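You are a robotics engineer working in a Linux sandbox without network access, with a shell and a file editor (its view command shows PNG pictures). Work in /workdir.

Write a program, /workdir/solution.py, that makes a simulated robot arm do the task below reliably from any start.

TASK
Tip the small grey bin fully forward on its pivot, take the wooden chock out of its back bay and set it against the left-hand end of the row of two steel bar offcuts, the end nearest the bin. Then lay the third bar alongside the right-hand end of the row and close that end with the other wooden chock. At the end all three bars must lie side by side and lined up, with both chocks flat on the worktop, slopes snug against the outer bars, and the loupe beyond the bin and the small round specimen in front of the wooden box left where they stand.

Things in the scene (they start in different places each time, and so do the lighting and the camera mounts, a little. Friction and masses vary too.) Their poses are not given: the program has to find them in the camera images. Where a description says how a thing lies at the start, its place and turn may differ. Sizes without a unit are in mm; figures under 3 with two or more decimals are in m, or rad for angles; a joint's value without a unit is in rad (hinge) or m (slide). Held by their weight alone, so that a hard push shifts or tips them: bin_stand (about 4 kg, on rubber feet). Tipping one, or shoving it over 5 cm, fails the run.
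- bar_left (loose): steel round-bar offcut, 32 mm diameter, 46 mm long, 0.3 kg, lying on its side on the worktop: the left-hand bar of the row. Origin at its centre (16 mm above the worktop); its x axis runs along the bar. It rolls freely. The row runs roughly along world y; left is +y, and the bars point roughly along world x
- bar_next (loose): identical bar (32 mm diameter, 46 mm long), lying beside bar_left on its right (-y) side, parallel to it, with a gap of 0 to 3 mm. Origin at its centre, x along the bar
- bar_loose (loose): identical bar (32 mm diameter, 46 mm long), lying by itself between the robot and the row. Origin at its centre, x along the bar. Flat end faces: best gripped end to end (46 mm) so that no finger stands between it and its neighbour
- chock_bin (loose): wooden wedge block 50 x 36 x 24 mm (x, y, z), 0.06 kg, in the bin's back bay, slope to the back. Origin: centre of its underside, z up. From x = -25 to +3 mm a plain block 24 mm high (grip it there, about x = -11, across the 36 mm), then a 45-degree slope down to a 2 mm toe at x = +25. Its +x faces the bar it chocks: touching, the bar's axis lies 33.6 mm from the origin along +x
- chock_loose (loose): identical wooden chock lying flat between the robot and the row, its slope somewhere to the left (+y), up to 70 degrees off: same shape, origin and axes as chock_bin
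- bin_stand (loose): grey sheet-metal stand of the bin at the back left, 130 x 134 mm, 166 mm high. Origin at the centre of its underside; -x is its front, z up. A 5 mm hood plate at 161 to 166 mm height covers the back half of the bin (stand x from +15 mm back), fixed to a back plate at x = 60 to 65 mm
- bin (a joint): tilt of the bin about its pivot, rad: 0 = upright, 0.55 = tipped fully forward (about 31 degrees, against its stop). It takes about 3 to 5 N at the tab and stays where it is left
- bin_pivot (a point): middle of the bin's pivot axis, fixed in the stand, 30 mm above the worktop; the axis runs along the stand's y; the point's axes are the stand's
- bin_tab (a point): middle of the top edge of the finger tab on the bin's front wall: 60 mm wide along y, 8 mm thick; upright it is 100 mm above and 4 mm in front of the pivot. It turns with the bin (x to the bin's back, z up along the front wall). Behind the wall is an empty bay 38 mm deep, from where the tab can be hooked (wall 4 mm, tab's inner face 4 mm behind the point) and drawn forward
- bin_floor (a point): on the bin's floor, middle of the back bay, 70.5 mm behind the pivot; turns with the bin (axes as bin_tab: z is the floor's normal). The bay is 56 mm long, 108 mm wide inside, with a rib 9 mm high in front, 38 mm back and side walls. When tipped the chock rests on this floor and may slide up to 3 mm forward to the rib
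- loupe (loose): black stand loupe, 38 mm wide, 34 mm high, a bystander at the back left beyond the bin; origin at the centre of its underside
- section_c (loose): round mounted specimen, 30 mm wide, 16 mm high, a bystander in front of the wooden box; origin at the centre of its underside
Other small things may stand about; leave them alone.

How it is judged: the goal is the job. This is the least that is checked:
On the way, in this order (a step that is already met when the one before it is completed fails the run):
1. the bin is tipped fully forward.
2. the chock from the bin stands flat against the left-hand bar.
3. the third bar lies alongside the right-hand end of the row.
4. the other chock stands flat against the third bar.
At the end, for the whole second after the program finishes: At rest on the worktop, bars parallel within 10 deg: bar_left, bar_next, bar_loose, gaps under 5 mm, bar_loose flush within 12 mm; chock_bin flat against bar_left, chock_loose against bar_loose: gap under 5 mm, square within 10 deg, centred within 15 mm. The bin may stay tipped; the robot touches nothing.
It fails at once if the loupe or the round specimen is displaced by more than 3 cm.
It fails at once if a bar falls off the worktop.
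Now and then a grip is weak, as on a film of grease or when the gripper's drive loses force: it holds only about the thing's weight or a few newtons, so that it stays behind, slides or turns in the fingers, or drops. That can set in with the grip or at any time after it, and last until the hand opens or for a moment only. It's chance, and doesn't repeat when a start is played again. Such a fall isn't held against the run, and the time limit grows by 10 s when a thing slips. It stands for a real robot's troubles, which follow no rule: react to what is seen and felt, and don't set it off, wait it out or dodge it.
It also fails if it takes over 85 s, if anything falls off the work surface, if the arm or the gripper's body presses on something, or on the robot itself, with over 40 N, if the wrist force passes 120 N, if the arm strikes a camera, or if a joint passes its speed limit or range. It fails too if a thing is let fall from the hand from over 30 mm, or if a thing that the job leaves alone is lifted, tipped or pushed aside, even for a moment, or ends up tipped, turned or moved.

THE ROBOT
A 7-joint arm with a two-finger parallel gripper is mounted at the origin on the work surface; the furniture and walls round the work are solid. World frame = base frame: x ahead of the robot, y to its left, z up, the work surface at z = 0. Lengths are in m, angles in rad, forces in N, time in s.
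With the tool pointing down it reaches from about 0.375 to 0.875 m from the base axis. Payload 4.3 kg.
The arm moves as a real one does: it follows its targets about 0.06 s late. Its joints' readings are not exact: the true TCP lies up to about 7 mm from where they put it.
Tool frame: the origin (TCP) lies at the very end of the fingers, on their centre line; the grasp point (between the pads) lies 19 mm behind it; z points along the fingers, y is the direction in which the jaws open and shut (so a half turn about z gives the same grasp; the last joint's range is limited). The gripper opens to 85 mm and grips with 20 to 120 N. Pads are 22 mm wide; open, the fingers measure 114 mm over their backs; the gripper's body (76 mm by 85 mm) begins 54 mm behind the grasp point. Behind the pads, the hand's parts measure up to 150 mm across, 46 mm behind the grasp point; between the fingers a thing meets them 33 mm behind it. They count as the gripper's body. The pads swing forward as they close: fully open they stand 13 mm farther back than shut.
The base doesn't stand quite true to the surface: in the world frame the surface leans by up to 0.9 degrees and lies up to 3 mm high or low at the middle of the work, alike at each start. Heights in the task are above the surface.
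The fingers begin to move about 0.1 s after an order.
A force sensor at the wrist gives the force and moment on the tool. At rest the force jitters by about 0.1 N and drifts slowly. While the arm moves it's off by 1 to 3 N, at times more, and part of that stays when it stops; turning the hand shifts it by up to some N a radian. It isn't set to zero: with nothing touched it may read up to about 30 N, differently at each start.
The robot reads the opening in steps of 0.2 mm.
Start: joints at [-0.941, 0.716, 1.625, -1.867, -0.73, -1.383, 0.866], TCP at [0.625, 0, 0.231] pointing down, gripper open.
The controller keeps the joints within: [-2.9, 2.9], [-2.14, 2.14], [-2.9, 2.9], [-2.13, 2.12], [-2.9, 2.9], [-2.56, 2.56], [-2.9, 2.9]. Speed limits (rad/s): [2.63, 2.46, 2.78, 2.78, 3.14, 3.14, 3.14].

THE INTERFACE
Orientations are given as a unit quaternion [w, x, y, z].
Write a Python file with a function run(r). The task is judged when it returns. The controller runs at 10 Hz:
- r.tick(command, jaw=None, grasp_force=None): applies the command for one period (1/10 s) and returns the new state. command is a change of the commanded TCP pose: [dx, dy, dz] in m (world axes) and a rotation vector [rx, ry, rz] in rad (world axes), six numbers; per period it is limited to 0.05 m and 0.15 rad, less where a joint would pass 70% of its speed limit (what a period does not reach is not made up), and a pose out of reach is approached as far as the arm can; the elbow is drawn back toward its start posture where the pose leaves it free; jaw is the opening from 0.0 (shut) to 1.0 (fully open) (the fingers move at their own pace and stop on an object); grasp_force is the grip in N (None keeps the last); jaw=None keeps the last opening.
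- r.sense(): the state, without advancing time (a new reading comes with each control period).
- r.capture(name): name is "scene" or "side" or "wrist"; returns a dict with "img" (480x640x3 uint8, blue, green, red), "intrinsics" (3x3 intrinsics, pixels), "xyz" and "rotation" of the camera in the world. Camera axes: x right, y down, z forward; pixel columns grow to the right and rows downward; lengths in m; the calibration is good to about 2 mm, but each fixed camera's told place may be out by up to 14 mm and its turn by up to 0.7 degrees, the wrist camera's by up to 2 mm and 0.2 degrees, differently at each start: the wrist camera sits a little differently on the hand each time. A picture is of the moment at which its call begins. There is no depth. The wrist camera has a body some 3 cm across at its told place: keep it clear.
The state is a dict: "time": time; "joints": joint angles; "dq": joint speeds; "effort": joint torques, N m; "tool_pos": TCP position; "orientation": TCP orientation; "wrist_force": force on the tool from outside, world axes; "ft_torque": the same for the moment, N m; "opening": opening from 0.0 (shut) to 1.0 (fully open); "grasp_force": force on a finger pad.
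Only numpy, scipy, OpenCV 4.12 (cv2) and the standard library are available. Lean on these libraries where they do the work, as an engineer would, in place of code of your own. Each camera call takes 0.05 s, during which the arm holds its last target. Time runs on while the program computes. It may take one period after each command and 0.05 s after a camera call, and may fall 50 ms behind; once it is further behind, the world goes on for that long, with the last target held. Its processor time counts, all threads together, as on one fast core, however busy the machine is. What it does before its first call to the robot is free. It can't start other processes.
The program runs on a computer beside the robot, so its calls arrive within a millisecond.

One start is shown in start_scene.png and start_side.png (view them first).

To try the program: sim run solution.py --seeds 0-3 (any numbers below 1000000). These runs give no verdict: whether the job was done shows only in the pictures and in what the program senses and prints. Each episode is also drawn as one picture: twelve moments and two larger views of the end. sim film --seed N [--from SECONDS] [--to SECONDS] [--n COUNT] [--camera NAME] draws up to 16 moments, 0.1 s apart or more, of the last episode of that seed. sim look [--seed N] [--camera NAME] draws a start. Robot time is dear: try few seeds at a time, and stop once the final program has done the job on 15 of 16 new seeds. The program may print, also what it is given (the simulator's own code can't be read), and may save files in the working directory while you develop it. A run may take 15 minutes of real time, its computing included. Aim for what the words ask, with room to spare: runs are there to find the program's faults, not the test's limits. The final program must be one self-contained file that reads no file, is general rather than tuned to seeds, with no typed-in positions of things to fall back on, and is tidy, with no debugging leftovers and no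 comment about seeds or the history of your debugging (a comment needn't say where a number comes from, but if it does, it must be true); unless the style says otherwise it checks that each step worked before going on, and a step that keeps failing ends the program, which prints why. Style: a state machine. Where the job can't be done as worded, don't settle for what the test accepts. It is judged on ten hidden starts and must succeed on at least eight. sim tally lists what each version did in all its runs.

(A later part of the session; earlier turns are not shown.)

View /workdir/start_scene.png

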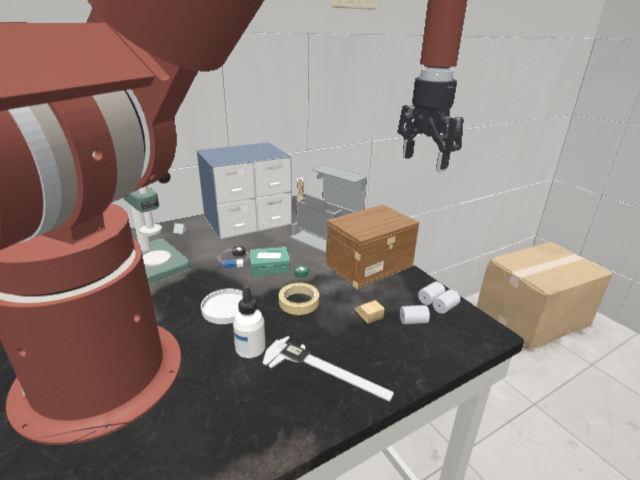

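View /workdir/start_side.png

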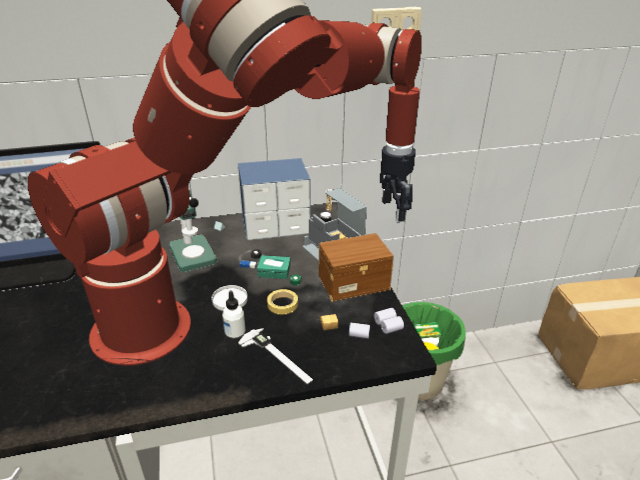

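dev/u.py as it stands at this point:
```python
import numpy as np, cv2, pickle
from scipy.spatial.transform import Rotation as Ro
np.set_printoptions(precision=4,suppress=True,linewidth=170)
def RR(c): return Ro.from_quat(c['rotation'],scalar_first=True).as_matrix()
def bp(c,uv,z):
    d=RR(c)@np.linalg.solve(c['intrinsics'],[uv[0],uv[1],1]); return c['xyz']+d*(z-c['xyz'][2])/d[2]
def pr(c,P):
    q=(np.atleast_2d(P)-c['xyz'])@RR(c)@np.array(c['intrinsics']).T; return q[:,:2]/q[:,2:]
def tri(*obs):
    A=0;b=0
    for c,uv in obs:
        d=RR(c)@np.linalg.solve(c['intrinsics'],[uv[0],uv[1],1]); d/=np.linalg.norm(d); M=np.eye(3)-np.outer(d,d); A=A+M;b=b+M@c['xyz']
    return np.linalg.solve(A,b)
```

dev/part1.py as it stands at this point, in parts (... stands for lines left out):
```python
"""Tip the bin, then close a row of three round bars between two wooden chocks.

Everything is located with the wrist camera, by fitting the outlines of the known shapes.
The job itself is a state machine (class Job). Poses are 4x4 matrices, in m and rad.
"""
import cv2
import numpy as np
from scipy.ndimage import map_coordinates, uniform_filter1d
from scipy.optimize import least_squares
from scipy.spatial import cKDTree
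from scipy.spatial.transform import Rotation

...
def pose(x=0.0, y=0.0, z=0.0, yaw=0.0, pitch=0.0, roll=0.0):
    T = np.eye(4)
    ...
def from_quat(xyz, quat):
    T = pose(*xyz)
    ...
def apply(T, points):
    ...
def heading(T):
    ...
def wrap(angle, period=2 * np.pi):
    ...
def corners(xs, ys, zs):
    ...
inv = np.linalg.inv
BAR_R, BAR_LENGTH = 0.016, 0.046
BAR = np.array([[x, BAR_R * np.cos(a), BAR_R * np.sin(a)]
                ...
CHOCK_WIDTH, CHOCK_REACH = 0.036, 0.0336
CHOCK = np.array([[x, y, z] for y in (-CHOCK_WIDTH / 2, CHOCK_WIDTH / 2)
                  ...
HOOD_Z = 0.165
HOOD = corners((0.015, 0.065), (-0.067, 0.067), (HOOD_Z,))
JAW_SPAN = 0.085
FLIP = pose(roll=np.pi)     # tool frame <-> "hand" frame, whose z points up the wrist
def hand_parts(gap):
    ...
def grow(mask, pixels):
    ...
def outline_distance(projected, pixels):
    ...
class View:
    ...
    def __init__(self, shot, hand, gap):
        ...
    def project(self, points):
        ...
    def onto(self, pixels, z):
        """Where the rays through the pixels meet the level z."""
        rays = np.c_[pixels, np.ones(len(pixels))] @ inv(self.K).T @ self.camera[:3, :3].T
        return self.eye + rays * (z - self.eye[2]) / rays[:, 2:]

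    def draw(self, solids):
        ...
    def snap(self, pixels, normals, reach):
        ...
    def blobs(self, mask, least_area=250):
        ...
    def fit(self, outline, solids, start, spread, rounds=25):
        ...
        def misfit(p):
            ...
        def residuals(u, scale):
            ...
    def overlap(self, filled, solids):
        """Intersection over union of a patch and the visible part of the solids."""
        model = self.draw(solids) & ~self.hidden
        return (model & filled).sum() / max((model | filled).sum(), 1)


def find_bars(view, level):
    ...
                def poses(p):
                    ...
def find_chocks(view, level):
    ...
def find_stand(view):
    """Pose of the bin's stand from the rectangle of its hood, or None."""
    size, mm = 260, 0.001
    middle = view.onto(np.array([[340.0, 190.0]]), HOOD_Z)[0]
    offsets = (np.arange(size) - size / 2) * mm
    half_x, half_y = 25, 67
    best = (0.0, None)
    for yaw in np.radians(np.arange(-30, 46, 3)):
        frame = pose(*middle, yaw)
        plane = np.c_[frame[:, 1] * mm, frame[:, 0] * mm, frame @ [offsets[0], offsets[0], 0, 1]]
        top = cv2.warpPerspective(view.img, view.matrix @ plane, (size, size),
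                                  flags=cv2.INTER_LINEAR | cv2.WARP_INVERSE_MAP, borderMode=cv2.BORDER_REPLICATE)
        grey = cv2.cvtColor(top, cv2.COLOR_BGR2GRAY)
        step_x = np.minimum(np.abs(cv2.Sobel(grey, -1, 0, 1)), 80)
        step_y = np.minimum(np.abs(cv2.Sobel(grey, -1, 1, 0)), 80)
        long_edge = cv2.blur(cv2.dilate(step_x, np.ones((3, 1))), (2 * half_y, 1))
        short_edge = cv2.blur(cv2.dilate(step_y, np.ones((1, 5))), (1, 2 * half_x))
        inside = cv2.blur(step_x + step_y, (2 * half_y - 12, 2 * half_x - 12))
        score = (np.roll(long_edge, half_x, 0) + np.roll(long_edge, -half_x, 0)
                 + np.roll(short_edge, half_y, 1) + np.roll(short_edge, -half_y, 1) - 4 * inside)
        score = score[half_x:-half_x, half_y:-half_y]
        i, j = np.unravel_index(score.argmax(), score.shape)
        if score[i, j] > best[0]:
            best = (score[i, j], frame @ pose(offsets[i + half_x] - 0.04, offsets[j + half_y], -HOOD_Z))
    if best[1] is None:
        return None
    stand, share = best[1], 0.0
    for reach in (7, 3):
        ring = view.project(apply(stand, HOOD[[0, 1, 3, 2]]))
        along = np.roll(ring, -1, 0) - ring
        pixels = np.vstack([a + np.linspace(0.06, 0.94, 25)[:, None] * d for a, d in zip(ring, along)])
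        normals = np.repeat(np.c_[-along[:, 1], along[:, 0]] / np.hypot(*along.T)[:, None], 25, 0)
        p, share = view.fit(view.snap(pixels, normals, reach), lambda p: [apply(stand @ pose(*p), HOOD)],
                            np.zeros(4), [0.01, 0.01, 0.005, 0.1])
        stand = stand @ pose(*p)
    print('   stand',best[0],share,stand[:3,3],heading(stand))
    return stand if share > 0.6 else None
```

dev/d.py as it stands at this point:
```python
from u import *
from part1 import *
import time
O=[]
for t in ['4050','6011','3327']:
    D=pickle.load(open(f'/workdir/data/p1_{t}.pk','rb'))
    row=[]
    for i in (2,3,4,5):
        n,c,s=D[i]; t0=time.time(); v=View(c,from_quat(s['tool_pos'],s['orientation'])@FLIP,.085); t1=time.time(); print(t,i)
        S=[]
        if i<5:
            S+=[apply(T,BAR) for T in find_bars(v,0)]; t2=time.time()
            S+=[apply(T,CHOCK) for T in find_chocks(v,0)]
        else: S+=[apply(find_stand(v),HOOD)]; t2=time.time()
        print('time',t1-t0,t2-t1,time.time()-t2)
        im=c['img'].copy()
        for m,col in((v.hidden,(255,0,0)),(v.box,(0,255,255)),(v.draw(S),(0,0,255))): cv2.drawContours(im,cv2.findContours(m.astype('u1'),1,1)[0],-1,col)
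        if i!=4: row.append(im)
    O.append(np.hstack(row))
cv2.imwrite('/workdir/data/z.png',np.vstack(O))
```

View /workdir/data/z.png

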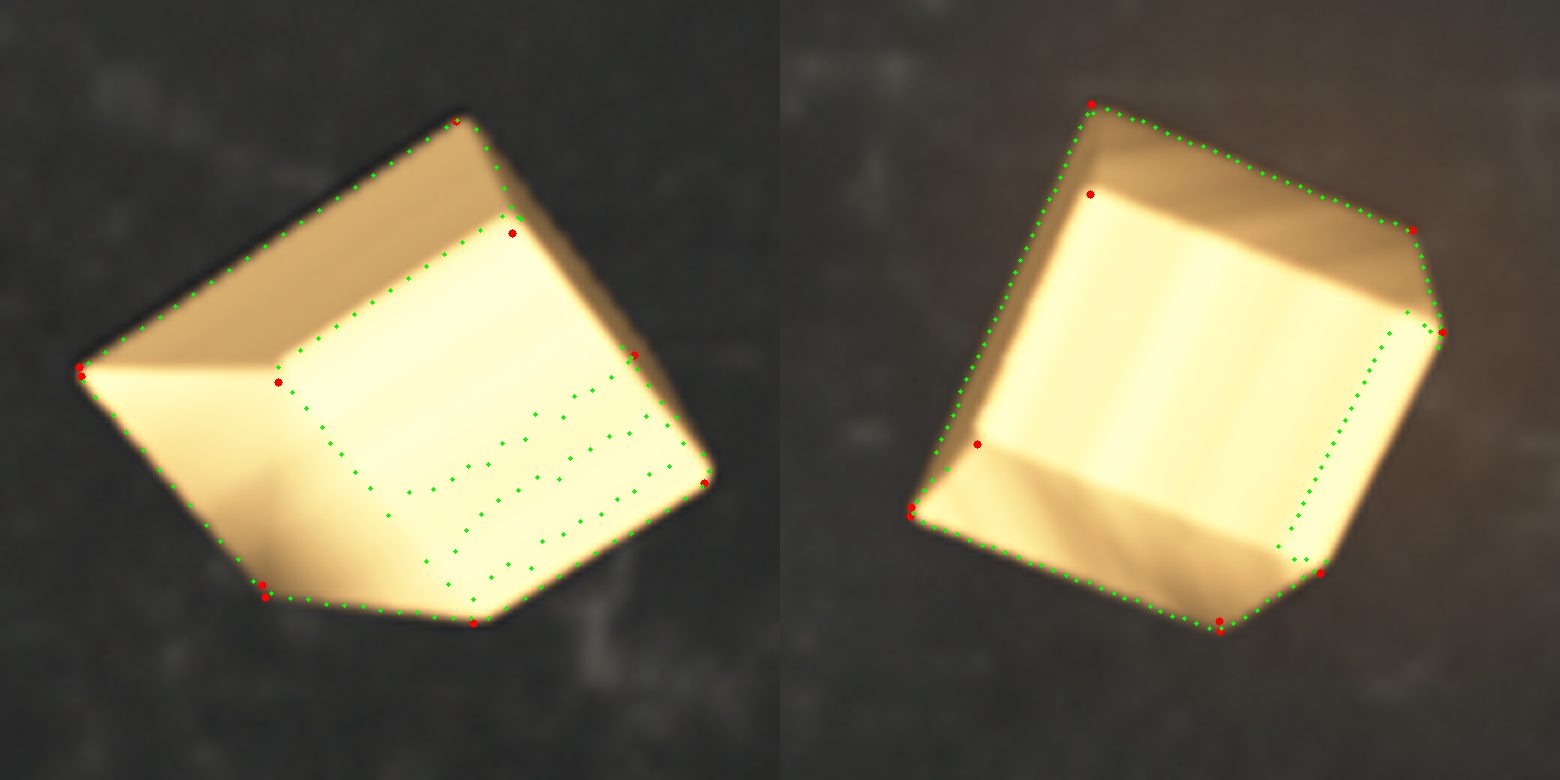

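```bash
cd /workdir; cat > solution.py <<'E'
"""Tip the bin, then close a row of three round bars between two wooden chocks.

Everything is located with the wrist camera, by fitting the outlines of the known shapes.
The job itself is a state machine (class Job). Poses are 4x4 matrices, in m and rad.
The "hand" frame is the tool frame turned over: z points up the wrist, x towards the camera.
"""
from dataclasses import dataclass

import cv2
import numpy as np
from numpy.linalg import inv, norm
from scipy.ndimage import uniform_filter1d
from scipy.optimize import least_squares
from scipy.spatial.transform import Rotation

cv2.setNumThreads(1)


class Failure(Exception):
    """The job can't go on."""


class Dropped(Exception):
    """The thing being carried has left the fingers."""


# ---------------------------------------------------------------- geometry


def pose(x=0.0, y=0.0, z=0.0, yaw=0.0, pitch=0.0, roll=0.0):
    T = np.eye(4)
    T[:3, 3] = x, y, z
    for turn in ((0.0, 0.0, yaw), (0.0, pitch, 0.0), (roll, 0.0, 0.0)):
        if any(turn):
            T[:3, :3] = T[:3, :3] @ cv2.Rodrigues(np.array(turn, float))[0]
    return T


def coordinates(T):
    """Inverse of pose()."""
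    return np.r_[T[:3, 3], Rotation.from_matrix(T[:3, :3]).as_euler("ZYX")]


def from_quat(xyz, quat):
    T = pose(*xyz)
    T[:3, :3] = Rotation.from_quat(quat, scalar_first=True).as_matrix()
    return T


def apply(T, points):
    return np.asarray(points) @ T[:3, :3].T + T[:3, 3]


def raised(T, height):
    return pose(z=height) @ T


def heading(T):
    return np.arctan2(T[1, 0], T[0, 0])


def distance(A, B):
    return norm(A[:2, 3] - B[:2, 3])


def wrap(angle, period=2 * np.pi):
    return (angle + period / 2) % period - period / 2


def corners(xs, ys, zs):
    return np.array([[x, y, z] for x in xs for y in ys for z in zs])


def hull_edges(points):
    """Start, direction and outward unit normal of each edge of the hull of 2D points."""
    hull = points[cv2.convexHull(points.astype(np.float32), returnPoints=False)[:, 0]]
    edge = np.concatenate([hull[1:], hull[:1]]) - hull
    return hull, edge, edge[:, ::-1] * (1, -1) / (np.hypot(*edge.T)[:, None] + 1e-12)


def hull_distance(points, others):
    """Signed distance of the others from the hull of 2D points (inside < 0)."""
    start, _, normal = hull_edges(points)
    return (others @ normal.T - (normal * start).sum(1)).max(1)


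# Bars and chocks both get a frame on the worktop with y along the jaws' direction,
# so x runs along the row: across a bar, and towards the toe of a chock.
BAR_R, BAR_LENGTH = 0.016, 0.046
BAR = np.array([[BAR_R * np.cos(a), y, BAR_R * (1 + np.sin(a))]
                for y in (-BAR_LENGTH / 2, BAR_LENGTH / 2)
                for a in np.linspace(0, 2 * np.pi, 24, endpoint=False)])
CHOCK_WIDTH = 0.036
CHOCK_REACH = 0.0336        # from a chock's origin to the axis of the bar it touches
CHOCK = np.array([[x, y, z] for y in (-CHOCK_WIDTH / 2, CHOCK_WIDTH / 2)
                  for x, z in ((-0.025, 0), (0.025, 0), (0.025, 0.002), (0.003, 0.024), (-0.025, 0.024))])
HOOD_Z = 0.165
HOOD = corners((0.015, 0.065), (-0.067, 0.067), (HOOD_Z,))
PIVOT = pose(-0.046, 0, 0.030)      # in the stand's frame
BIN_STOP = 0.55
BAY = pose(0.069, 0, 0.0)           # the chock's origin in the bin's frame
JAW_SPAN = 0.085
HALF_TURN = pose(yaw=np.pi)


def hand_parts(gap):
    """Convex solids round the hand's body and fingers, in the hand frame."""
    half = gap / 2
    tip = 0.013 * (gap / JAW_SPAN) ** 2
    parts = [corners((-0.038, 0.038), (-0.043, 0.043), (0.073, 0.135))]
    for side in (-1, 1):
        def level(width, inner, outer, z):
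            return corners((-width, width), (side * inner, side * outer), (z,))
        knuckle = level(0.014, half, half + 0.02, tip + 0.04)
        parts += [np.vstack([level(0.011, half, half + 0.008, z) for z in (tip, tip + 0.038)]),
                  np.vstack([level(0.008, half + 0.005, half + 0.015, tip + 0.02), knuckle]),
                  np.vstack([knuckle, level(0.020, 0.01, 0.06 + half / 3, 0.075)])]
    return parts


# ---------------------------------------------------------------- vision


def grow(mask, pixels):
    return cv2.dilate(mask.astype(np.uint8), np.ones((2 * pixels + 1,) * 2, np.uint8)) > 0


def patches(mask, least_area):
    """Contours of the solid patches of a mask."""
    mask = cv2.morphologyEx(mask.astype(np.uint8), cv2.MORPH_OPEN, np.ones((5, 5), np.uint8))
    contours = cv2.findContours(mask, cv2.RETR_EXTERNAL, cv2.CHAIN_APPROX_NONE)[0]
    return [c for c in contours if cv2.contourArea(c) >= least_area]


class View:
    """One wrist picture, with masks of what is pale (steel, floor), chock wood and box wood."""

    def __init__(self, shot, mount, gap):
        self.K = np.asarray(shot["intrinsics"])
        self.camera = from_quat(shot["xyz"], shot["rotation"])
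        self.matrix = self.K @ inv(self.camera)[:3]
        self.hand = self.camera @ inv(mount)
        self.img = cv2.GaussianBlur(shot["img"].astype(np.float32), (0, 0), 0.6)
        self.hidden = grow(self.draw([apply(self.hand, part) for part in hand_parts(gap)[1:]]), 6)
        self.hidden[:3] = self.hidden[-3:] = self.hidden[:, :3] = self.hidden[:, -3:] = True
        blue, green, red = cv2.split(self.img)
        warm = (red - blue > 22) & (red > green - 5) & ((red - blue > 0.2 * red) | (red > 245))
        self.wood = warm & (green > 0.73 * red) & (green > 85)
        self.box = warm & (green <= 0.73 * red)
        darkest = cv2.min(cv2.min(blue, green), red)
        self.pale = (darkest > 105) & (darkest > 0.8 * cv2.max(cv2.max(blue, green), red)) & ~warm

    def project(self, points):
        q = points @ self.matrix[:, :3].T + self.matrix[:, 3]
        return q[:, :2] / np.maximum(q[:, 2:], 0.005)

    def onto(self, pixels, z):
        """Where the rays through the pixels meet the level z."""
        rays = np.c_[pixels, np.ones(len(pixels))] @ inv(self.K).T @ self.camera[:3, :3].T
        eye = self.camera[:3, 3]
        return eye + rays * (z - eye[2]) / rays[:, 2:]

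    def draw(self, solids):
        mask = np.zeros(self.img.shape[:2], np.uint8)
        for points in solids:
            cv2.fillConvexPoly(mask, cv2.convexHull(self.project(points).round().astype(np.int32)), 1)
        return mask > 0

    def hide(self, solids, margin=3):
        self.hidden |= grow(self.draw(solids), margin)

    def blobs(self, mask, least_area=300):
        """(free outline pixels, filled mask) of each visible patch of a mask."""
        blocked = grow(self.hidden, 2)
        for contour in patches(mask & ~self.hidden, least_area):
            ring = contour[:, 0]
            ring = ring[~blocked[ring[:, 1], ring[:, 0]]]
            if len(ring) >= 30:
                filled = cv2.drawContours(np.zeros(mask.shape, np.uint8), [contour], 0, 1, -1) > 0
                yield ring[::max(1, len(ring) // 60)].astype(float), filled

    def edges_near(self, solids, reach):
        """The picture's edges along the solids' visible outline: the outermost clear colour step."""
        shapes = [self.project(s) for s in solids]
        pixels, normals = [], []
        for shape in shapes:
            start, edge, normal = hull_edges(shape)
            ends = np.r_[0, np.cumsum(np.hypot(*edge.T))]
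            along = np.linspace(0, ends[-1], 90, endpoint=False)
            k = np.searchsorted(ends, along, "right") - 1
            points = start[k] + edge[k] * ((along - ends[k]) / (ends[k + 1] - ends[k]))[:, None]
            keep = np.ones(len(points), bool)
            for other in shapes:
                if other is not shape:
                    keep &= hull_distance(other, points) > reach + 3
            column, row = np.clip(points, 0, (639, 479)).astype(int).T
            keep &= ~self.hidden[row, column]
            pixels.append(points[keep])
            normals.append(normal[k][keep])
        pixels, normals = np.vstack(pixels), np.vstack(normals)
        if len(pixels) < 15:
            return None
        steps = np.arange(-reach - 1, reach + 1.01, 0.5)
        line = (pixels[:, None] + normals[:, None] * steps[:, None]).astype(np.float32)
        colours = cv2.remap(self.img, line, None, cv2.INTER_LINEAR, borderMode=cv2.BORDER_REPLICATE)
        slope = norm(colours[:, 2:] - colours[:, :-2], axis=2)
        before, at, after = slope[:, :-2], slope[:, 1:-1], slope[:, 2:]
        clear = (at >= before) & (at >= after) & (at > np.maximum(0.35 * at.max(1, keepdims=True), 8))
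        pick = np.arange(len(pixels)), at.shape[1] - 1 - clear[:, ::-1].argmax(1)
        shift = (after - before)[pick] / (2 * np.maximum((2 * at - before - after)[pick], 1e-3))
        offset = np.where(clear.any(1), steps[pick[1] + 2] + 0.5 * shift, 3 * reach * (-1) ** pick[0])
        return pixels + normals * offset[:, None]

    def fit(self, outline, solids, start, spread, scale, prior=None):
        """Fit the parameters of solids(p) to outline pixels, discounting misfits beyond scale.

        spread is how far each parameter may be expected to stray from the prior.
        Returns the parameters and the share of the outline that they explain.
        """
        spread = np.asarray(spread, float)
        prior = np.asarray(start if prior is None else prior, float)

        def misfit(u):
            return np.min([hull_distance(self.project(s), outline) for s in solids(prior + u * spread)], axis=0)

        def residuals(u):
            d = misfit(u)
            return np.r_[np.sign(d) * scale * np.sqrt(np.log1p((d / scale) ** 2)), u]

        u = least_squares(residuals, (start - prior) / spread + 1e-3, method="lm",
                          ftol=0.01, diff_step=1e-3, max_nfev=12).x
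        return prior + u * spread, np.mean(np.abs(misfit(u)) < 0.7 + 0.6 * scale)

    def refine(self, solids, start, spread, prior=None, reaches=(5, 2.5)):
        """Pull a rough fit onto the picture's edges."""
        p, share = np.asarray(start, float), 0.0
        for reach in reaches:
            edges = self.edges_near(solids(p), reach)
            if edges is None:
                return p, 0.0
            p, share = self.fit(edges, solids, p, spread, 0.3 * reach, start if prior is None else prior)
        return p, share

    def overlap(self, filled, solids):
        """Intersection over union of a patch and the visible part of the solids."""
        model = self.draw(solids) & ~self.hidden
        return np.count_nonzero(model & filled) / max(np.count_nonzero(model | filled), 1)

    def footprint(self, outline, z):
        """Centre, sides and turn of the smallest rectangle round an outline laid onto the level z."""
        centre, sides, angle = cv2.minAreaRect(self.onto(outline, z)[:, :2].astype(np.float32) * 1000)
        return np.array(centre) / 1000, np.array(sides) / 1000, np.radians(angle)


def find_bars(view, level, near=None, radius=0.0):
    """Poses of the bars that lie in the picture, singly or side by side."""
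    found = []
    for outline, filled in view.blobs(view.pale):
        centre, sides, angle = view.footprint(outline, level + BAR_R)
        if not (0.025 < min(sides) < 0.075 and 0.038 < max(sides) < 0.125):
            continue
        if near is not None and norm(centre - near[:2, 3]) > radius:
            continue
        trials = []
        for yaw, across, length in ((angle, *sides), (angle + np.pi / 2, *sides[::-1])):
            if not 0.036 < length < 0.075:
                continue
            for count in {max(1, int(across / 0.033 + slack)) for slack in (0.1, 0.5)}:
                offsets = 0.033 * (np.arange(count) - (count - 1) / 2)
                bars = [BAR + (x, 0, 0) for x in offsets]

                def row(p):
                    frame = pose(p[0], p[1], level, p[2])
                    return [apply(frame, bar) for bar in bars]

                p, _ = view.fit(outline, row, [*centre, yaw], [0.01, 0.01, 0.3], 4.0)
                trials.append((view.overlap(filled, row(p)), pose(p[0], p[1], level, p[2]), offsets))
        score, frame, offsets = max(trials, key=lambda t: t[0], default=(0, None, None))
        if score < 0.75:
            continue

        def poses(p):
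            return [frame @ pose(x + dx, dy, p[0], p[1] + turn)
                    for x, (dx, dy, turn) in zip(offsets, p[2:].reshape(-1, 3))]

        p, share = view.refine(lambda p: [apply(T, BAR) for T in poses(p)], np.zeros(2 + 3 * len(offsets)),
                               [0.002, 0.1] + [0.005, 0.005, 0.03] * len(offsets))
        DBG(view, 'bars', score, share, [apply(T, BAR) for T in poses(p)], poses(p))
        if share > 0.6:
            found += poses(p)
    return found


def find_chocks(view, level, near=None, radius=0.0):
    """Poses of the chocks that stand flat in the picture."""
    found = []
    for outline, filled in view.blobs(view.wood):
        centre, sides, angle = view.footprint(outline, level + 0.012)
        if not (0.022 < min(sides) < 0.06 and 0.034 < max(sides) < 0.075):
            continue
        if near is not None and norm(centre - near[:2, 3]) > radius:
            continue
        trials = []
        for yaw in angle + np.arange(4) * np.pi / 2:
            def solids(p):
                return [apply(pose(p[0], p[1], level, p[2]), CHOCK)]

            p, share = view.fit(outline, solids, [*centre, yaw], [0.01, 0.01, 0.5], 3.0)
            trials.append((share * view.overlap(filled, solids(p)), pose(p[0], p[1], level, p[2])))
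        score, frame = max(trials, key=lambda t: t[0])
        p, share = view.refine(lambda p: [apply(frame @ pose(*p), CHOCK)], np.zeros(4), [0.005, 0.005, 0.002, 0.1])
        DBG(view, 'chock', sorted(t[0] for t in trials)[-2:], share, [apply(frame @ pose(*p), CHOCK)], [frame @ pose(*p)])
        if score > 0.55 and share > 0.6:
            found.append(frame @ pose(*p))
    return found


def track(view, mask, shape, expected, spread, window=30):
    """Pose of a thing that should be near the expected pose, or None. spread: as for pose()."""
    free = np.flatnonzero(spread)
    spread = np.asarray(spread)[free]

    def moved(p):
        change = np.zeros(6)
        change[free] = p
        return expected @ pose(*change)

    def solids(p):
        return [apply(moved(p), shape)]

    zero = np.zeros(len(free))
    blobs = list(view.blobs(mask & grow(view.draw(solids(zero)), window)))
    if not blobs:
        DBG(view, 'track none', 0, 0, solids(zero), [])
        return None
    outline, filled = max(blobs, key=lambda blob: view.overlap(blob[1], solids(zero)))
    p, _ = view.fit(outline, solids, zero, spread, 4.0)
    p, share = view.refine(solids, p, spread, zero)
    DBG(view, 'track %s' % p, view.overlap(filled, solids(p)), share, solids(p), [moved(p)])
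    return moved(p) if share > 0.55 and view.overlap(filled, solids(p)) > 0.55 else None


def find_stand(view):
    """Pose of the bin's stand from the rectangle of its hood, or None."""
    size, mm, half_x, half_y = 260, 0.001, 25, 67
    middle = view.onto(np.array([[340.0, 170.0]]), HOOD_Z)[0]
    grey = cv2.cvtColor(view.img, cv2.COLOR_BGR2GRAY)
    best, stand = 0.0, None
    for yaw in np.radians(np.arange(-30, 46, 3)):
        frame = pose(*middle, yaw) @ pose(-size / 2 * mm, -size / 2 * mm)
        plane = np.c_[frame[:, 1] * mm, frame[:, 0] * mm, frame[:, 3]]
        top = cv2.warpPerspective(grey, view.matrix @ plane, (size, size), borderMode=cv2.BORDER_REPLICATE,
                                  flags=cv2.INTER_LINEAR | cv2.WARP_INVERSE_MAP)
        step_x = np.minimum(np.abs(cv2.Sobel(top, -1, 0, 1)), 80)
        step_y = np.minimum(np.abs(cv2.Sobel(top, -1, 1, 0)), 80)
        long_edge = cv2.blur(cv2.dilate(step_x, np.ones((3, 1))), (2 * half_y, 1))
        short_edge = cv2.blur(cv2.dilate(step_y, np.ones((1, 5))), (1, 2 * half_x))
        inside = cv2.blur(step_x + step_y, (2 * half_y - 12, 2 * half_x - 12))
        score = (np.roll(long_edge, half_x, 0) + np.roll(long_edge, -half_x, 0)
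                 + np.roll(short_edge, half_y, 1) + np.roll(short_edge, -half_y, 1) - 4 * inside)
        score = score[half_x:-half_x, half_y:-half_y]
        i, j = np.unravel_index(score.argmax(), score.shape)
        if score[i, j] > best:
            best = score[i, j]
            stand = frame @ pose((i + half_x) * mm, (j + half_y) * mm) @ pose(*-HOOD.mean(0))
    if stand is None:
        return None
    p, share = view.refine(lambda p: [apply(stand @ pose(*p), HOOD)], np.zeros(4), [0.01, 0.01, 0.004, 0.1])
    DBG(view, 'stand', best, share, [apply(stand @ pose(*p), HOOD)], [stand @ pose(*p)])
    return stand @ pose(*p) if share > 0.6 else None


# ---------------------------------------------------------------- arm


class Arm:
    """Smooth and guarded moves of the hand, the jaws and the wrist camera."""

    PERIOD = 0.1
    YAW_MIDDLE = 0.45       # the hand's yaw with the last joint in the middle of its range
    FLIP = pose(roll=np.pi)

    def __init__(self, robot):
        self.robot = robot
        self.state = robot.sense()
        self.target = self.hand
        shot = robot.capture("wrist")
        self.mount = inv(self.hand) @ from_quat(shot["xyz"], shot["rotation"])
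        self.jaw, self.squeeze = JAW_SPAN, 40.0
        self.held_width = None

    @property
    def hand(self):
        return from_quat(self.state["tool_pos"], self.state["orientation"]) @ self.FLIP

    @property
    def gap(self):
        return self.state["opening"] * JAW_SPAN

    @property
    def force(self):
        return np.asarray(self.state["wrist_force"])

    def look(self):
        return View(self.robot.capture("wrist"), self.mount, self.gap)

    def step(self, target=None):
        target = self.target if target is None else target
        turn = Rotation.from_matrix(target[:3, :3] @ self.target[:3, :3].T).as_rotvec()
        self.state = self.robot.tick(np.r_[target[:3, 3] - self.target[:3, 3], turn],
                                     jaw=self.jaw / JAW_SPAN, grasp_force=self.squeeze)
        self.target = target
        if self.held_width and self.gap < self.held_width - 0.006:
            self.held_width = None
            raise Dropped

    def wait(self, periods):
        for _ in range(periods):
            self.step()

    def path(self, waypoints, speed, turn_rate=1.25):
        """Poses, one a period, along the waypoints, with eased ends and rounded corners."""
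        points = np.array([coordinates(T) for T in (self.target, *waypoints)])
        points[:, 3] = wrap(points[:, 3] - self.YAW_MIDDLE) + self.YAW_MIDDLE
        legs = np.diff(points, axis=0)
        times = np.maximum(norm(legs[:, :3], axis=1) / speed, norm(legs[:, 3:], axis=1) / turn_rate)
        times = np.r_[0, np.cumsum(times + 1e-6)]
        count = int(np.ceil(times[-1] / self.PERIOD))
        ease = 3 if speed > 0.1 else 1
        clock = np.arange(1 - ease // 2, count + ease // 2 + 1) * times[-1] / count
        samples = np.column_stack([np.interp(clock, times, column) for column in points.T])
        padded = np.vstack([points[:1], samples, points[-1:]])
        return [pose(*row) for row in uniform_filter1d(padded, ease, axis=0, mode="nearest")[1:-1]]

    def move(self, *waypoints, speed=0.3):
        """Go through the waypoints, and make up what the joints' speed limits held back."""
        for _ in range(4):
            for T in self.path(waypoints, speed):
                self.step(T)
            self.wait(2)
            miss = coordinates(inv(waypoints[-1]) @ self.hand)
            print('        miss %.1f' % self.state['time'], miss * 1000, self.state['joints'])
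            if norm(miss[:3]) < 0.002 and norm(miss[3:]) < 0.015:
                return
            self.target, waypoints = self.hand, waypoints[-1:]
        if norm(miss[:3]) > 0.02:
            raise Failure("a pose is out of the arm's reach")

    def feel(self, poses, direction, limit):
        """Step through the poses until the force against the direction has risen by limit."""
        rest = self.force
        for T in poses:
            self.step(T)
            if (rest - self.force) @ direction > limit:
                return True
        return False

    def advance(self, goal, speed, limit):
        """Go straight to the goal unless something resists. True if something did."""
        way = goal[:3, 3] - self.target[:3, 3]
        return self.feel(self.path([goal], speed) + [goal], way / (norm(way) + 1e-9), limit)

    def set_jaws(self, gap):
        """Move the jaws and wait until they have stopped."""
        self.jaw, self.held_width = gap, None
        for period in range(15):
            before = self.gap
            self.step()
            if abs(self.gap - gap) < 0.001 or (period >= 2 and abs(self.gap - before) < 0.0005):
                return

    def grip(self, width):
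        """Close the jaws. True if they stop at the expected width."""
        self.set_jaws(0.0)
        if abs(self.gap - width) < 0.004:
            self.held_width = width
        return self.held_width is not None


# ---------------------------------------------------------------- the job


@dataclass
class Part:
    """A bar or a chock, and where it was last seen."""
    name: str
    is_bar: bool
    pose: np.ndarray = None

    @property
    def shape(self):
        return BAR if self.is_bar else CHOCK

    @property
    def width(self):
        return BAR_LENGTH if self.is_bar else CHOCK_WIDTH

    def grasp(self, lean):
        """The hand's pose in the part's frame."""
        if self.is_bar:
            return pose(z=BAR_R, pitch=lean) @ pose(z=-0.012)
        return pose(-0.009, 0, 0.016, pitch=lean) @ pose(z=-0.011)


@dataclass
class Move:
    """Bring a part against a neighbour, or to a fixed goal. facing: +1 if its x is to point left."""
    part: Part
    facing: int
    neighbour: Part = None
    goal: np.ndarray = None
    tries: int = 0


SURVEY = pose(0.495, -0.16, 0.29)
BIN_SURVEY = pose(0.50, 0.20, 0.27)
LOOK_HEIGHT = 0.065
FINGER_ROOM = 0.011     # the jaws open this much wider than a part to take it
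BIN_LEAN = 0.17         # in the bin the hand leans towards the chock's toe, to keep clear of the box later
TOE_ROOM = 0.011        # a chock comes down this far back, so that its toe misses the bar
PLAY = 0.0007           # left between a part and a neighbour that could roll away
MAX_TRIES = 4


class Job:
    """The state machine: each state is a method that returns the next one, None at the end."""

    def __init__(self, robot):
        self.arm = Arm(robot)
        self.bar_left, self.bar_next, self.bar_loose = (
            Part(name, True) for name in ("left-hand bar", "next bar", "third bar"))
        self.chock_bin, self.chock_loose = Part("bin's chock", False), Part("loose chock", False)
        self.moves = []
        self.level = 0.0            # height of the worktop round the row
        self.box = np.zeros((0, 2))
        self.stand = None
        self.in_hand = None
        self.attempts = {}

    def run(self):
        state = self.survey
        while state:
            print(f"{self.arm.state['time']:5.1f} s  {state.__name__}")
            try:
                state = state()
            except Dropped:
                state = self.recover

    def again(self, state, reason):
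        """Go back to a state, unless the same trouble keeps coming up."""
        self.attempts[reason] = self.attempts.get(reason, 0) + 1
        if self.attempts[reason] >= MAX_TRIES:
            raise Failure(reason)
        print(f"         {reason}; trying again")
        return state

    # -- helpers

    @property
    def current(self):
        return self.moves[0]

    def box_clearance(self, hand, gap):
        return min((hull_distance(apply(hand, part)[:, :2], self.box).min() for part in hand_parts(gap)
                    if len(self.box)), default=1.0)

    def faced(self, T, facing):
        """A bar's pose with x pointing left (+1) or right (-1)."""
        return T if T[1, 0] * facing > 0 else T @ HALF_TURN

    def beside(self, neighbour, facing, is_bar, play=0.0):
        """The pose of a part that faces a bar and touches it."""
        return self.faced(neighbour, facing) @ pose(-(2 * BAR_R if is_bar else CHOCK_REACH) - play)

    def goal(self, move):
        if move.neighbour is None:
            return move.goal
        return self.beside(move.neighbour.pose, move.facing, move.part.is_bar, PLAY)

    def update_bars(self, view, bars, radius=0.02):
        """Match the bars in the picture to the given ones. Returns those that were seen."""
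        found = find_bars(view, self.level, bars[0].pose, 0.1)
        seen = []
        for bar in bars:
            T = min(found, key=lambda T: distance(T, bar.pose), default=None)
            if T is not None and distance(T, bar.pose) < radius:
                found = [other for other in found if other is not T]
                bar.pose = T
                seen.append(bar.name)
        return seen

    def next_state(self):
        if not self.moves:
            return self.finish
        if self.current.part is self.chock_bin and self.chock_bin.pose is None:
            return self.find_bin
        return self.pick

    # -- states

    def survey(self):
        """Find the bars, the loose chock, the wooden box and the worktop's edge; plan the moves."""
        self.arm.move(pose(-0.015 * len(self.attempts), 0.02 * sum(self.attempts.values())) @ SURVEY)
        view = self.arm.look()
        bars, chocks = find_bars(view, self.level), find_chocks(view, self.level)
        if len(bars) != 3 or len(chocks) != 1:
            return self.again(self.survey, "three bars and one chock were not found")
        bars.sort(key=lambda T: T[0, 3])
        self.bar_loose.pose, self.chock_loose.pose = bars[0], chocks[0]
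        self.bar_next.pose, self.bar_left.pose = sorted(bars[1:], key=lambda T: T[1, 3])
        box = max(patches(grow(view.box, 1) & ~view.hidden, 3000), key=cv2.contourArea, default=None)
        if box is not None:
            self.box = view.onto(box[::2, 0], self.level)[:, :2]
        floor = np.zeros(view.pale.shape, np.uint8)
        cv2.drawContours(floor, patches(view.pale, 8000), -1, 1, -1)
        self.moves = self.make_room(view, floor > 0) + [
            Move(self.chock_bin, -1, self.bar_left),
            Move(self.bar_loose, 1, self.bar_next),
            Move(self.chock_loose, 1, self.bar_loose)]
        return self.next_state()

    def make_room(self, view, floor):
        """Moves that shift the row, if the box leaves the hand no room or the last chock would overhang."""
        left, right = self.faced(self.bar_left.pose, 1), self.faced(self.bar_next.pose, 1)

        def fits(shift):
            first = self.beside(left @ pose(shift), -1, False, TOE_ROOM)
            last = self.beside(self.beside(right @ pose(shift), 1, True), 1, False)
            room = self.box_clearance(first @ self.chock_bin.grasp(BIN_LEAN), CHOCK_WIDTH + FINGER_ROOM)
            return room > 0.008 and not (view.draw([apply(last, CHOCK * (0.7, 1, 0))]) & floor).any()

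        shift = next((s for s in sorted(np.arange(-25, 26) * 0.002, key=abs) if fits(s)), None)
        print('shift', shift)
        if shift is None:
            raise Failure("there is no room for the row and both chocks")
        if shift == 0:
            return []
        facing = int(np.sign(shift))
        leader, follower = (self.bar_left, self.bar_next)[::facing]
        goal = self.faced(leader.pose, facing) @ pose(abs(shift) + 0.008)
        return [Move(leader, facing, goal=goal), Move(follower, facing, leader)]

    def find_bin(self):
        self.arm.jaw = 0.0
        spot = pose(0.02 * self.attempts.get("the bin's stand was not found", 0)) @ BIN_SURVEY
        here = self.arm.target
        self.arm.move(raised(here, max(0, 0.19 - here[2, 3])), spot)
        self.stand = find_stand(self.arm.look())
        if self.stand is None:
            return self.again(self.find_bin, "the bin's stand was not found")
        return self.tip_bin

    def tip_bin(self):
        """Hook the shut fingers behind the tab and draw it along its arc until the stop is felt."""
        arm, pivot = self.arm, self.stand @ PIVOT

        def hook(tilt):
            return pivot @ pose(pitch=-tilt) @ pose(z=0.082, pitch=tilt) @ pose(0.011)

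        arm.set_jaws(0.0)
        arm.move(raised(hook(-0.1), 0.03))
        if arm.advance(hook(-0.1), 0.08, 10):
            arm.move(raised(arm.target, 0.05))
            return self.again(self.find_bin, "the fingers did not get behind the tab")
        forward = -pivot[:3, 0]
        arm.wait(1)
        rest = arm.force
        jammed = arm.feel([hook(a) for a in np.linspace(-0.06, BIN_STOP - 0.08, 11)], forward, 12)
        stopped = not jammed and arm.feel(
            [hook(a) for a in np.arange(BIN_STOP - 0.07, BIN_STOP + 0.12, 0.01)], forward,
            9 - (rest - arm.force) @ forward)
        tip = apply(inv(pivot) @ arm.hand, (-0.011, 0, 0))
        tilt = np.arctan2(-tip[0], tip[2])
        print('tilt', tilt, jammed, stopped)
        clear = arm.target @ pose(0.006)
        if not stopped or abs(tilt - BIN_STOP) > 0.08:
            arm.move(clear, raised(clear, 0.06), speed=0.1)
            return self.again(self.find_bin, "the bin's stop was not felt")
        arm.step(clear)
        return self.take_from_bin

    def take_from_bin(self):
        arm, chock = self.arm, self.chock_bin
        arm.move(raised(arm.target, 0.03), self.stand @ pose(-0.085, 0, 0.165, pitch=-0.2), speed=0.2)
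        arm.jaw = CHOCK_WIDTH + FINGER_ROOM
        view = arm.look()
        view.hide([apply(self.stand, HOOD)])
        bay = self.stand @ PIVOT @ pose(pitch=-BIN_STOP) @ BAY
        found = track(view, view.wood, CHOCK, bay, [0.003, 0.02, 0.003, 0.2, 0, 0], window=60)
        if found is None:
            return self.again(self.find_bin, "the chock was not found in the tipped bin")
        grasp = found @ chock.grasp(BIN_LEAN)
        up = bay[:3, 2]
        arm.move(pose(*0.045 * up) @ grasp, speed=0.2)
        if arm.advance(grasp, 0.07, 10) or not arm.grip(CHOCK_WIDTH):
            arm.set_jaws(CHOCK_WIDTH + FINGER_ROOM)
            arm.move(pose(*0.06 * up) @ grasp, speed=0.1)
            return self.again(self.take_from_bin, "the chock in the bin was not gripped")
        self.in_hand = inv(arm.hand) @ found
        self.in_hand[1, 3] = 0
        arm.move(pose(*0.02 * up) @ grasp, speed=0.1)
        arm.look()
        hover = raised(self.goal(self.current) @ pose(-TOE_ROOM) @ inv(self.in_hand), 0.145)
        out = self.stand @ pose(-0.045, 0, 0.15, pitch=-0.1)
        arm.move(pose(*0.075 * up) @ grasp, out, hover, raised(hover, -0.1))
        return self.place

    def pick(self):
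        """Look at the part from close above, then grip it."""
        arm, move, part = self.arm, self.current, self.current.part
        opening = part.width + FINGER_ROOM

        def plan():
            start = self.faced(part.pose, move.facing) if part.is_bar else part.pose
            leans = (0, 0.15, -0.15, 0.3, -0.3, 0.45, -0.45)
            lean = max(leans, key=lambda a: min(self.box_clearance(start @ part.grasp(a), opening), 0.012))
            return start, start @ part.grasp(lean)

        arm.jaw = JAW_SPAN if self.box_clearance(plan()[1], JAW_SPAN) > 0.01 else opening
        arm.move(raised(plan()[1], LOOK_HEIGHT))
        view = arm.look()
        arm.jaw = opening
        if part.is_bar:
            row = [part] + ([move.neighbour] if move.neighbour else [])
            seen = part.name in self.update_bars(view, row)
        else:
            found = find_chocks(view, self.level, part.pose, 0.03)
            seen = bool(found)
            part.pose = found[0] if seen else part.pose
        if not seen:
            return self.again(self.recover, f"the {part.name} was not where it had been seen")
        start, grasp = plan()
        arm.set_jaws(opening)
        arm.move(raised(grasp, 0.035), speed=0.2)
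        if arm.advance(grasp, 0.07, 10) or not arm.grip(part.width):
            arm.set_jaws(opening)
            arm.move(raised(grasp, LOOK_HEIGHT), speed=0.1)
            return self.again(self.pick, f"the {part.name} was not gripped")
        self.in_hand = inv(arm.hand) @ start
        self.in_hand[1, 3] = 0
        return self.carry

    def carry(self):
        arm, move = self.arm, self.current
        goal = self.goal(move) @ pose(0 if move.part.is_bar else -TOE_ROOM)
        hand = goal @ inv(self.in_hand)
        if move.part in (self.bar_left, self.bar_next) and distance(hand, arm.hand) < 0.06:
            arm.move(raised(arm.target, 0.004), raised(hand, 0.004), speed=0.06)
            return self.set_down
        arm.move(raised(arm.target, 0.045), speed=0.15)
        arm.look()
        arm.move(raised(hand, 0.045), speed=0.25)
        return self.place

    def place(self):
        """Hovering over the goal: see how the part sits in the hand and where its neighbour lies."""
        arm, move, part = self.arm, self.current, self.current.part
        view = arm.look()
        spread = [0.005, 0.002, 0.003, 0, 0 if part.is_bar else 0.05, 0]
        held = track(view, view.pale if part.is_bar else view.wood, part.shape, view.hand @ self.in_hand, spread)
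        if held is not None:
            self.in_hand = inv(view.hand) @ held
        view.hide([apply(view.hand @ self.in_hand, part.shape)], 6)
        if move.neighbour and move.neighbour.name not in self.update_bars(view, [move.neighbour]):
            return self.again(self.place, f"the {move.neighbour.name} was not seen")
        goal = self.goal(move) @ pose(-0.002 if part.is_bar else -TOE_ROOM)
        hand = goal @ inv(self.in_hand)
        arm.move(raised(hand, 0.035), raised(hand, 0.005), speed=0.12)
        return self.set_down

    def set_down(self):
        """Feel for the worktop, slide the part up to its neighbour and let go."""
        arm, move, part = self.arm, self.current, self.current.part
        planned = arm.target[2, 3]
        touched = arm.advance(raised(arm.target, -0.014), 0.012, 6)
        print('touch', touched, arm.hand[2, 3] - planned, coordinates(arm.hand @ self.in_hand))
        hand = self.goal(move) @ inv(self.in_hand)
        hand[2, 3] = arm.hand[2, 3] + 0.0005
        arm.step(raised(arm.target, hand[2, 3] - arm.target[2, 3]))
        arm.look()
        arm.advance(hand, 0.02, 15)
        arm.look()
        part.pose = arm.hand @ self.in_hand
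        arm.set_jaws(part.width + 0.007)
        arm.move(raised(arm.target, LOOK_HEIGHT), speed=0.2)
        return self.check

    def check(self):
        arm, move, part = self.arm, self.current, self.current.part
        view = arm.look()
        bars = [b for b in (self.bar_left, self.bar_next, self.bar_loose)]
        self.update_bars(view, bars)
        if not part.is_bar:
            view.hide([apply(move.neighbour.pose, BAR)])
            found = track(view, view.wood, CHOCK, part.pose, [0.005, 0.005, 0.001, 0.1, 0, 0])
            if found is not None:
                part.pose = found
        print('check', coordinates(inv(self.goal(move)) @ (self.faced(part.pose, move.facing) if part.is_bar else part.pose)) * 1000)
        self.moves.pop(0)
        return self.next_state()

    def recover(self):
        self.arm.look()
        self.arm.move(raised(self.arm.target, 0.05))
        self.arm.look()
        raise Failure("dropped")

    def finish(self):
        self.arm.move(SURVEY)
        self.arm.look()
        return None


def DBG(*a):
    pass


def run(r):
    try:
        Job(r).run()
    except Failure as reason:
        print(f"Stopped: {reason}.")
E
cat > dev/wrap.py <<'E'

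# ---- dev wrapper
import pickle, time as _t
np.set_printoptions(precision=4,suppress=True,linewidth=170)
_L={'ticks':[],'shots':[],'dbg':[]}
def DBG(view,name,score,share,solids,poses):
    print('      ',len(_L['shots'])-1,name,np.round(score,2),round(share,2),[coordinates(T)[:5] for T in poses])
    _L['dbg'].append((len(_L['shots'])-1,[view.project(s) for s in solids],share))
class _R:
    def __init__(s,r): s.r=r
    def sense(s): return s.r.sense()
    def tick(s,c,**k):
        st=s.r.tick(c,**k); _L['ticks'].append((np.array(c),k,st)); return st
    def capture(s,n):
        c=s.r.capture(n); _L['shots'].append((c,s.r.sense())); return c
_run=run
def run(r):
    tag='%05d'%(abs(r.capture('scene')['xyz'][0])*1e5); print('TAG',tag)
    try: _run(_R(r))
    finally:
        for i in range(3): r.tick(np.zeros(6))
        pickle.dump(_L,open('/workdir/data/L%s.pk'%tag,'wb'))
E
cat > dev/go.sh <<'E'
cd /workdir; cat solution.py dev/wrap.py > dev/t.py; sim run dev/t.py --seeds $1 > data/last.txt; cat data/last.txt >> data/all.txt
E
cat > dev/show.py <<'E'
import sys,pickle,cv2,numpy as np
L=pickle.load(open('/workdir/data/L%s.pk'%sys.argv[1],'rb'))
idx=[int(a) for a in sys.argv[2:]] or range(1,len(L['shots']))
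f=1 if len(idx)<=6 else .6; n=3 if f==1 else 5; O=[]
for i in idx:
    c,s=L['shots'][i]; im=c['img'].copy()
    for k,S,sh in L['dbg']:
        if k==i:
            for q in S: cv2.polylines(im,[cv2.convexHull((q*16).astype('i4'))],True,(0,0,255) if sh>.6 else (255,0,255),1,cv2.LINE_AA,4)
    cv2.putText(im,'%d t=%.1f'%(i,s['time']),(5,25),0,.9,(0,255,0),2); O.append(cv2.resize(im,None,fx=f,fy=f,interpolation=cv2.INTER_AREA))
while len(O)%n: O.append(O[0]*0)
cv2.imwrite('/workdir/data/z.png',np.vstack([np.hstack(O[k:k+n]) for k in range(0,len(O),n)]))
E
cat > dev/d.py <<'E'
import sys; sys.path.insert(0,'/workdir')
from u import *
import solution as S, time
from solution import *
S.DBG=lambda v,n,sc,sh,so,P: print('   ',n,np.round(sc,2),round(sh,2),[coordinates(T)[:4] for T in P])
for t in ['4050','6011','3327']:
    D=pickle.load(open(f'/workdir/data/p1_{t}.pk','rb'))
    for i in (2,3,4,5):
        n,c,s=D[i]; t0=time.time(); v=View(c,inv(from_quat(s['tool_pos'],s['orientation'])@Arm.FLIP)@from_quat(c['xyz'],c['rotation']),.085); t1=time.time(); print(t,i)
        if i<5: find_bars(v,0); t2=time.time(); find_chocks(v,0)
        else: find_stand(v); t2=time.time()
        print('time %.2f %.2f %.2f'%(t1-t0,t2-t1,time.time()-t2))
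E
cd dev; python3 d.py
```

```text
4050 2
    bars 0.97 1.0 [array([ 0.4562, -0.2051,  0.0009,  1.3361])]
    bars 0.96 1.0 [array([ 0.5683, -0.2069,  0.0031,  1.4013]), array([ 0.5723, -0.1747,  0.0031,  1.3914])]
time 0.03 0.13 0.00
4050 3
    bars 0.98 1.0 [array([ 0.4566, -0.2062,  0.0012,  1.335 ])]
    bars 0.97 1.0 [array([ 0.5689, -0.2082,  0.0021,  1.3989]), array([ 0.573 , -0.1757,  0.0021,  1.3892])]
time 0.02 0.13 0.00
4050 4
    bars 0.95 1.0 [array([ 0.4568, -0.2043,  0.0006,  1.3332])]
    bars 0.96 1.0 [array([ 0.5689, -0.2061,  0.0032,  1.3982]), array([ 0.5729, -0.174 ,  0.0032,  1.3881])]
time 0.02 0.13 0.00
4050 5
    stand 298.56 0.83 [array([ 0.4992,  0.2154, -0.0035,  0.1431])]
time 0.01 0.18 0.00
6011 2
    bars 0.98 1.0 [array([ 0.4188, -0.0394, -0.0017,  1.1897])]
    bars 0.98 1.0 [array([ 0.5669, -0.1021,  0.0011,  1.7192]), array([ 0.5629, -0.0692,  0.0011,  1.7223])]
    chock [0.61 0.98] 1.0 [array([ 0.4729, -0.1783, -0.0028,  2.7516])]
time 0.02 0.15 0.08
6011 3
    bars 0.98 1.0 [array([ 0.5678, -0.1029,  0.0007,  1.7187]), array([ 0.5638, -0.0697,  0.0007,  1.7215])]
    chock [0.64 0.98] 0.99 [array([ 0.474 , -0.1787, -0.0009,  2.7431])]
time 0.02 0.10 0.08
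6011 4
    bars 0.83 0.44 [array([0.405 , 0.1325, 0.0012, 2.6708]), array([0.3639, 0.1689, 0.0012, 2.6471])]
    bars 0.97 1.0 [array([ 0.4198, -0.0387, -0.0015,  1.1889])]
    bars 0.98 1.0 [array([ 0.5676, -0.1015,  0.0019,  1.7203]), array([ 0.5637, -0.0686,  0.0019,  1.7238])]
    chock [0.58 0.97] 1.0 [array([ 0.474 , -0.1774, -0.002 ,  2.7455])]
time 0.01 0.30 0.07
6011 5
    stand 296.91 0.83 [array([ 0.5375,  0.2149, -0.0043,  0.3087])]
time 0.02 0.19 0.00
3327 2
    bars 0.92 0.9 [array([ 0.4581, -0.0581, -0.0022,  1.0864])]
    bars 0.95 0.83 [array([ 0.5483, -0.1825, -0.0028,  1.406 ])]
    bars 0.94 0.66 [array([ 0.5534, -0.15  ,  0.0001,  1.43  ])]
    chock [0.51 0.97] 1.0 [array([ 0.4423, -0.2287, -0.0036,  2.2292])]
time 0.02 0.10 0.07
3327 3
    bars 0.9 0.93 [array([ 0.4584, -0.0583, -0.0019,  1.0884])]
    bars 0.95 0.83 [array([ 0.5498, -0.1833,  0.0001,  1.3974])]
    bars 0.95 0.72 [array([ 0.5546, -0.1502,  0.0003,  1.4179])]
    chock [0.1  0.11] 0.18 [array([ 0.3824,  0.0331, -0.0001, -2.4892])]
    chock [0.38 0.97] 0.98 [array([ 0.4424, -0.23  , -0.0025,  2.2364])]
time 0.02 0.08 0.15
3327 4
    bars 0.91 0.91 [array([ 0.459 , -0.0574, -0.0023,  1.0888])]
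    bars 0.95 0.82 [array([ 0.5492, -0.1817, -0.0018,  1.4107])]
    bars 0.94 0.86 [array([ 0.554 , -0.1496,  0.0007,  1.4198])]
    chock [0.59 0.98] 1.0 [array([ 0.4437, -0.2277, -0.0026,  2.2285])]
time 0.01 0.14 0.09
3327 5
    stand 294.67 0.96 [array([ 0.5359,  0.2139, -0.0036,  0.1892])]
time 0.02 0.18 0.00
```

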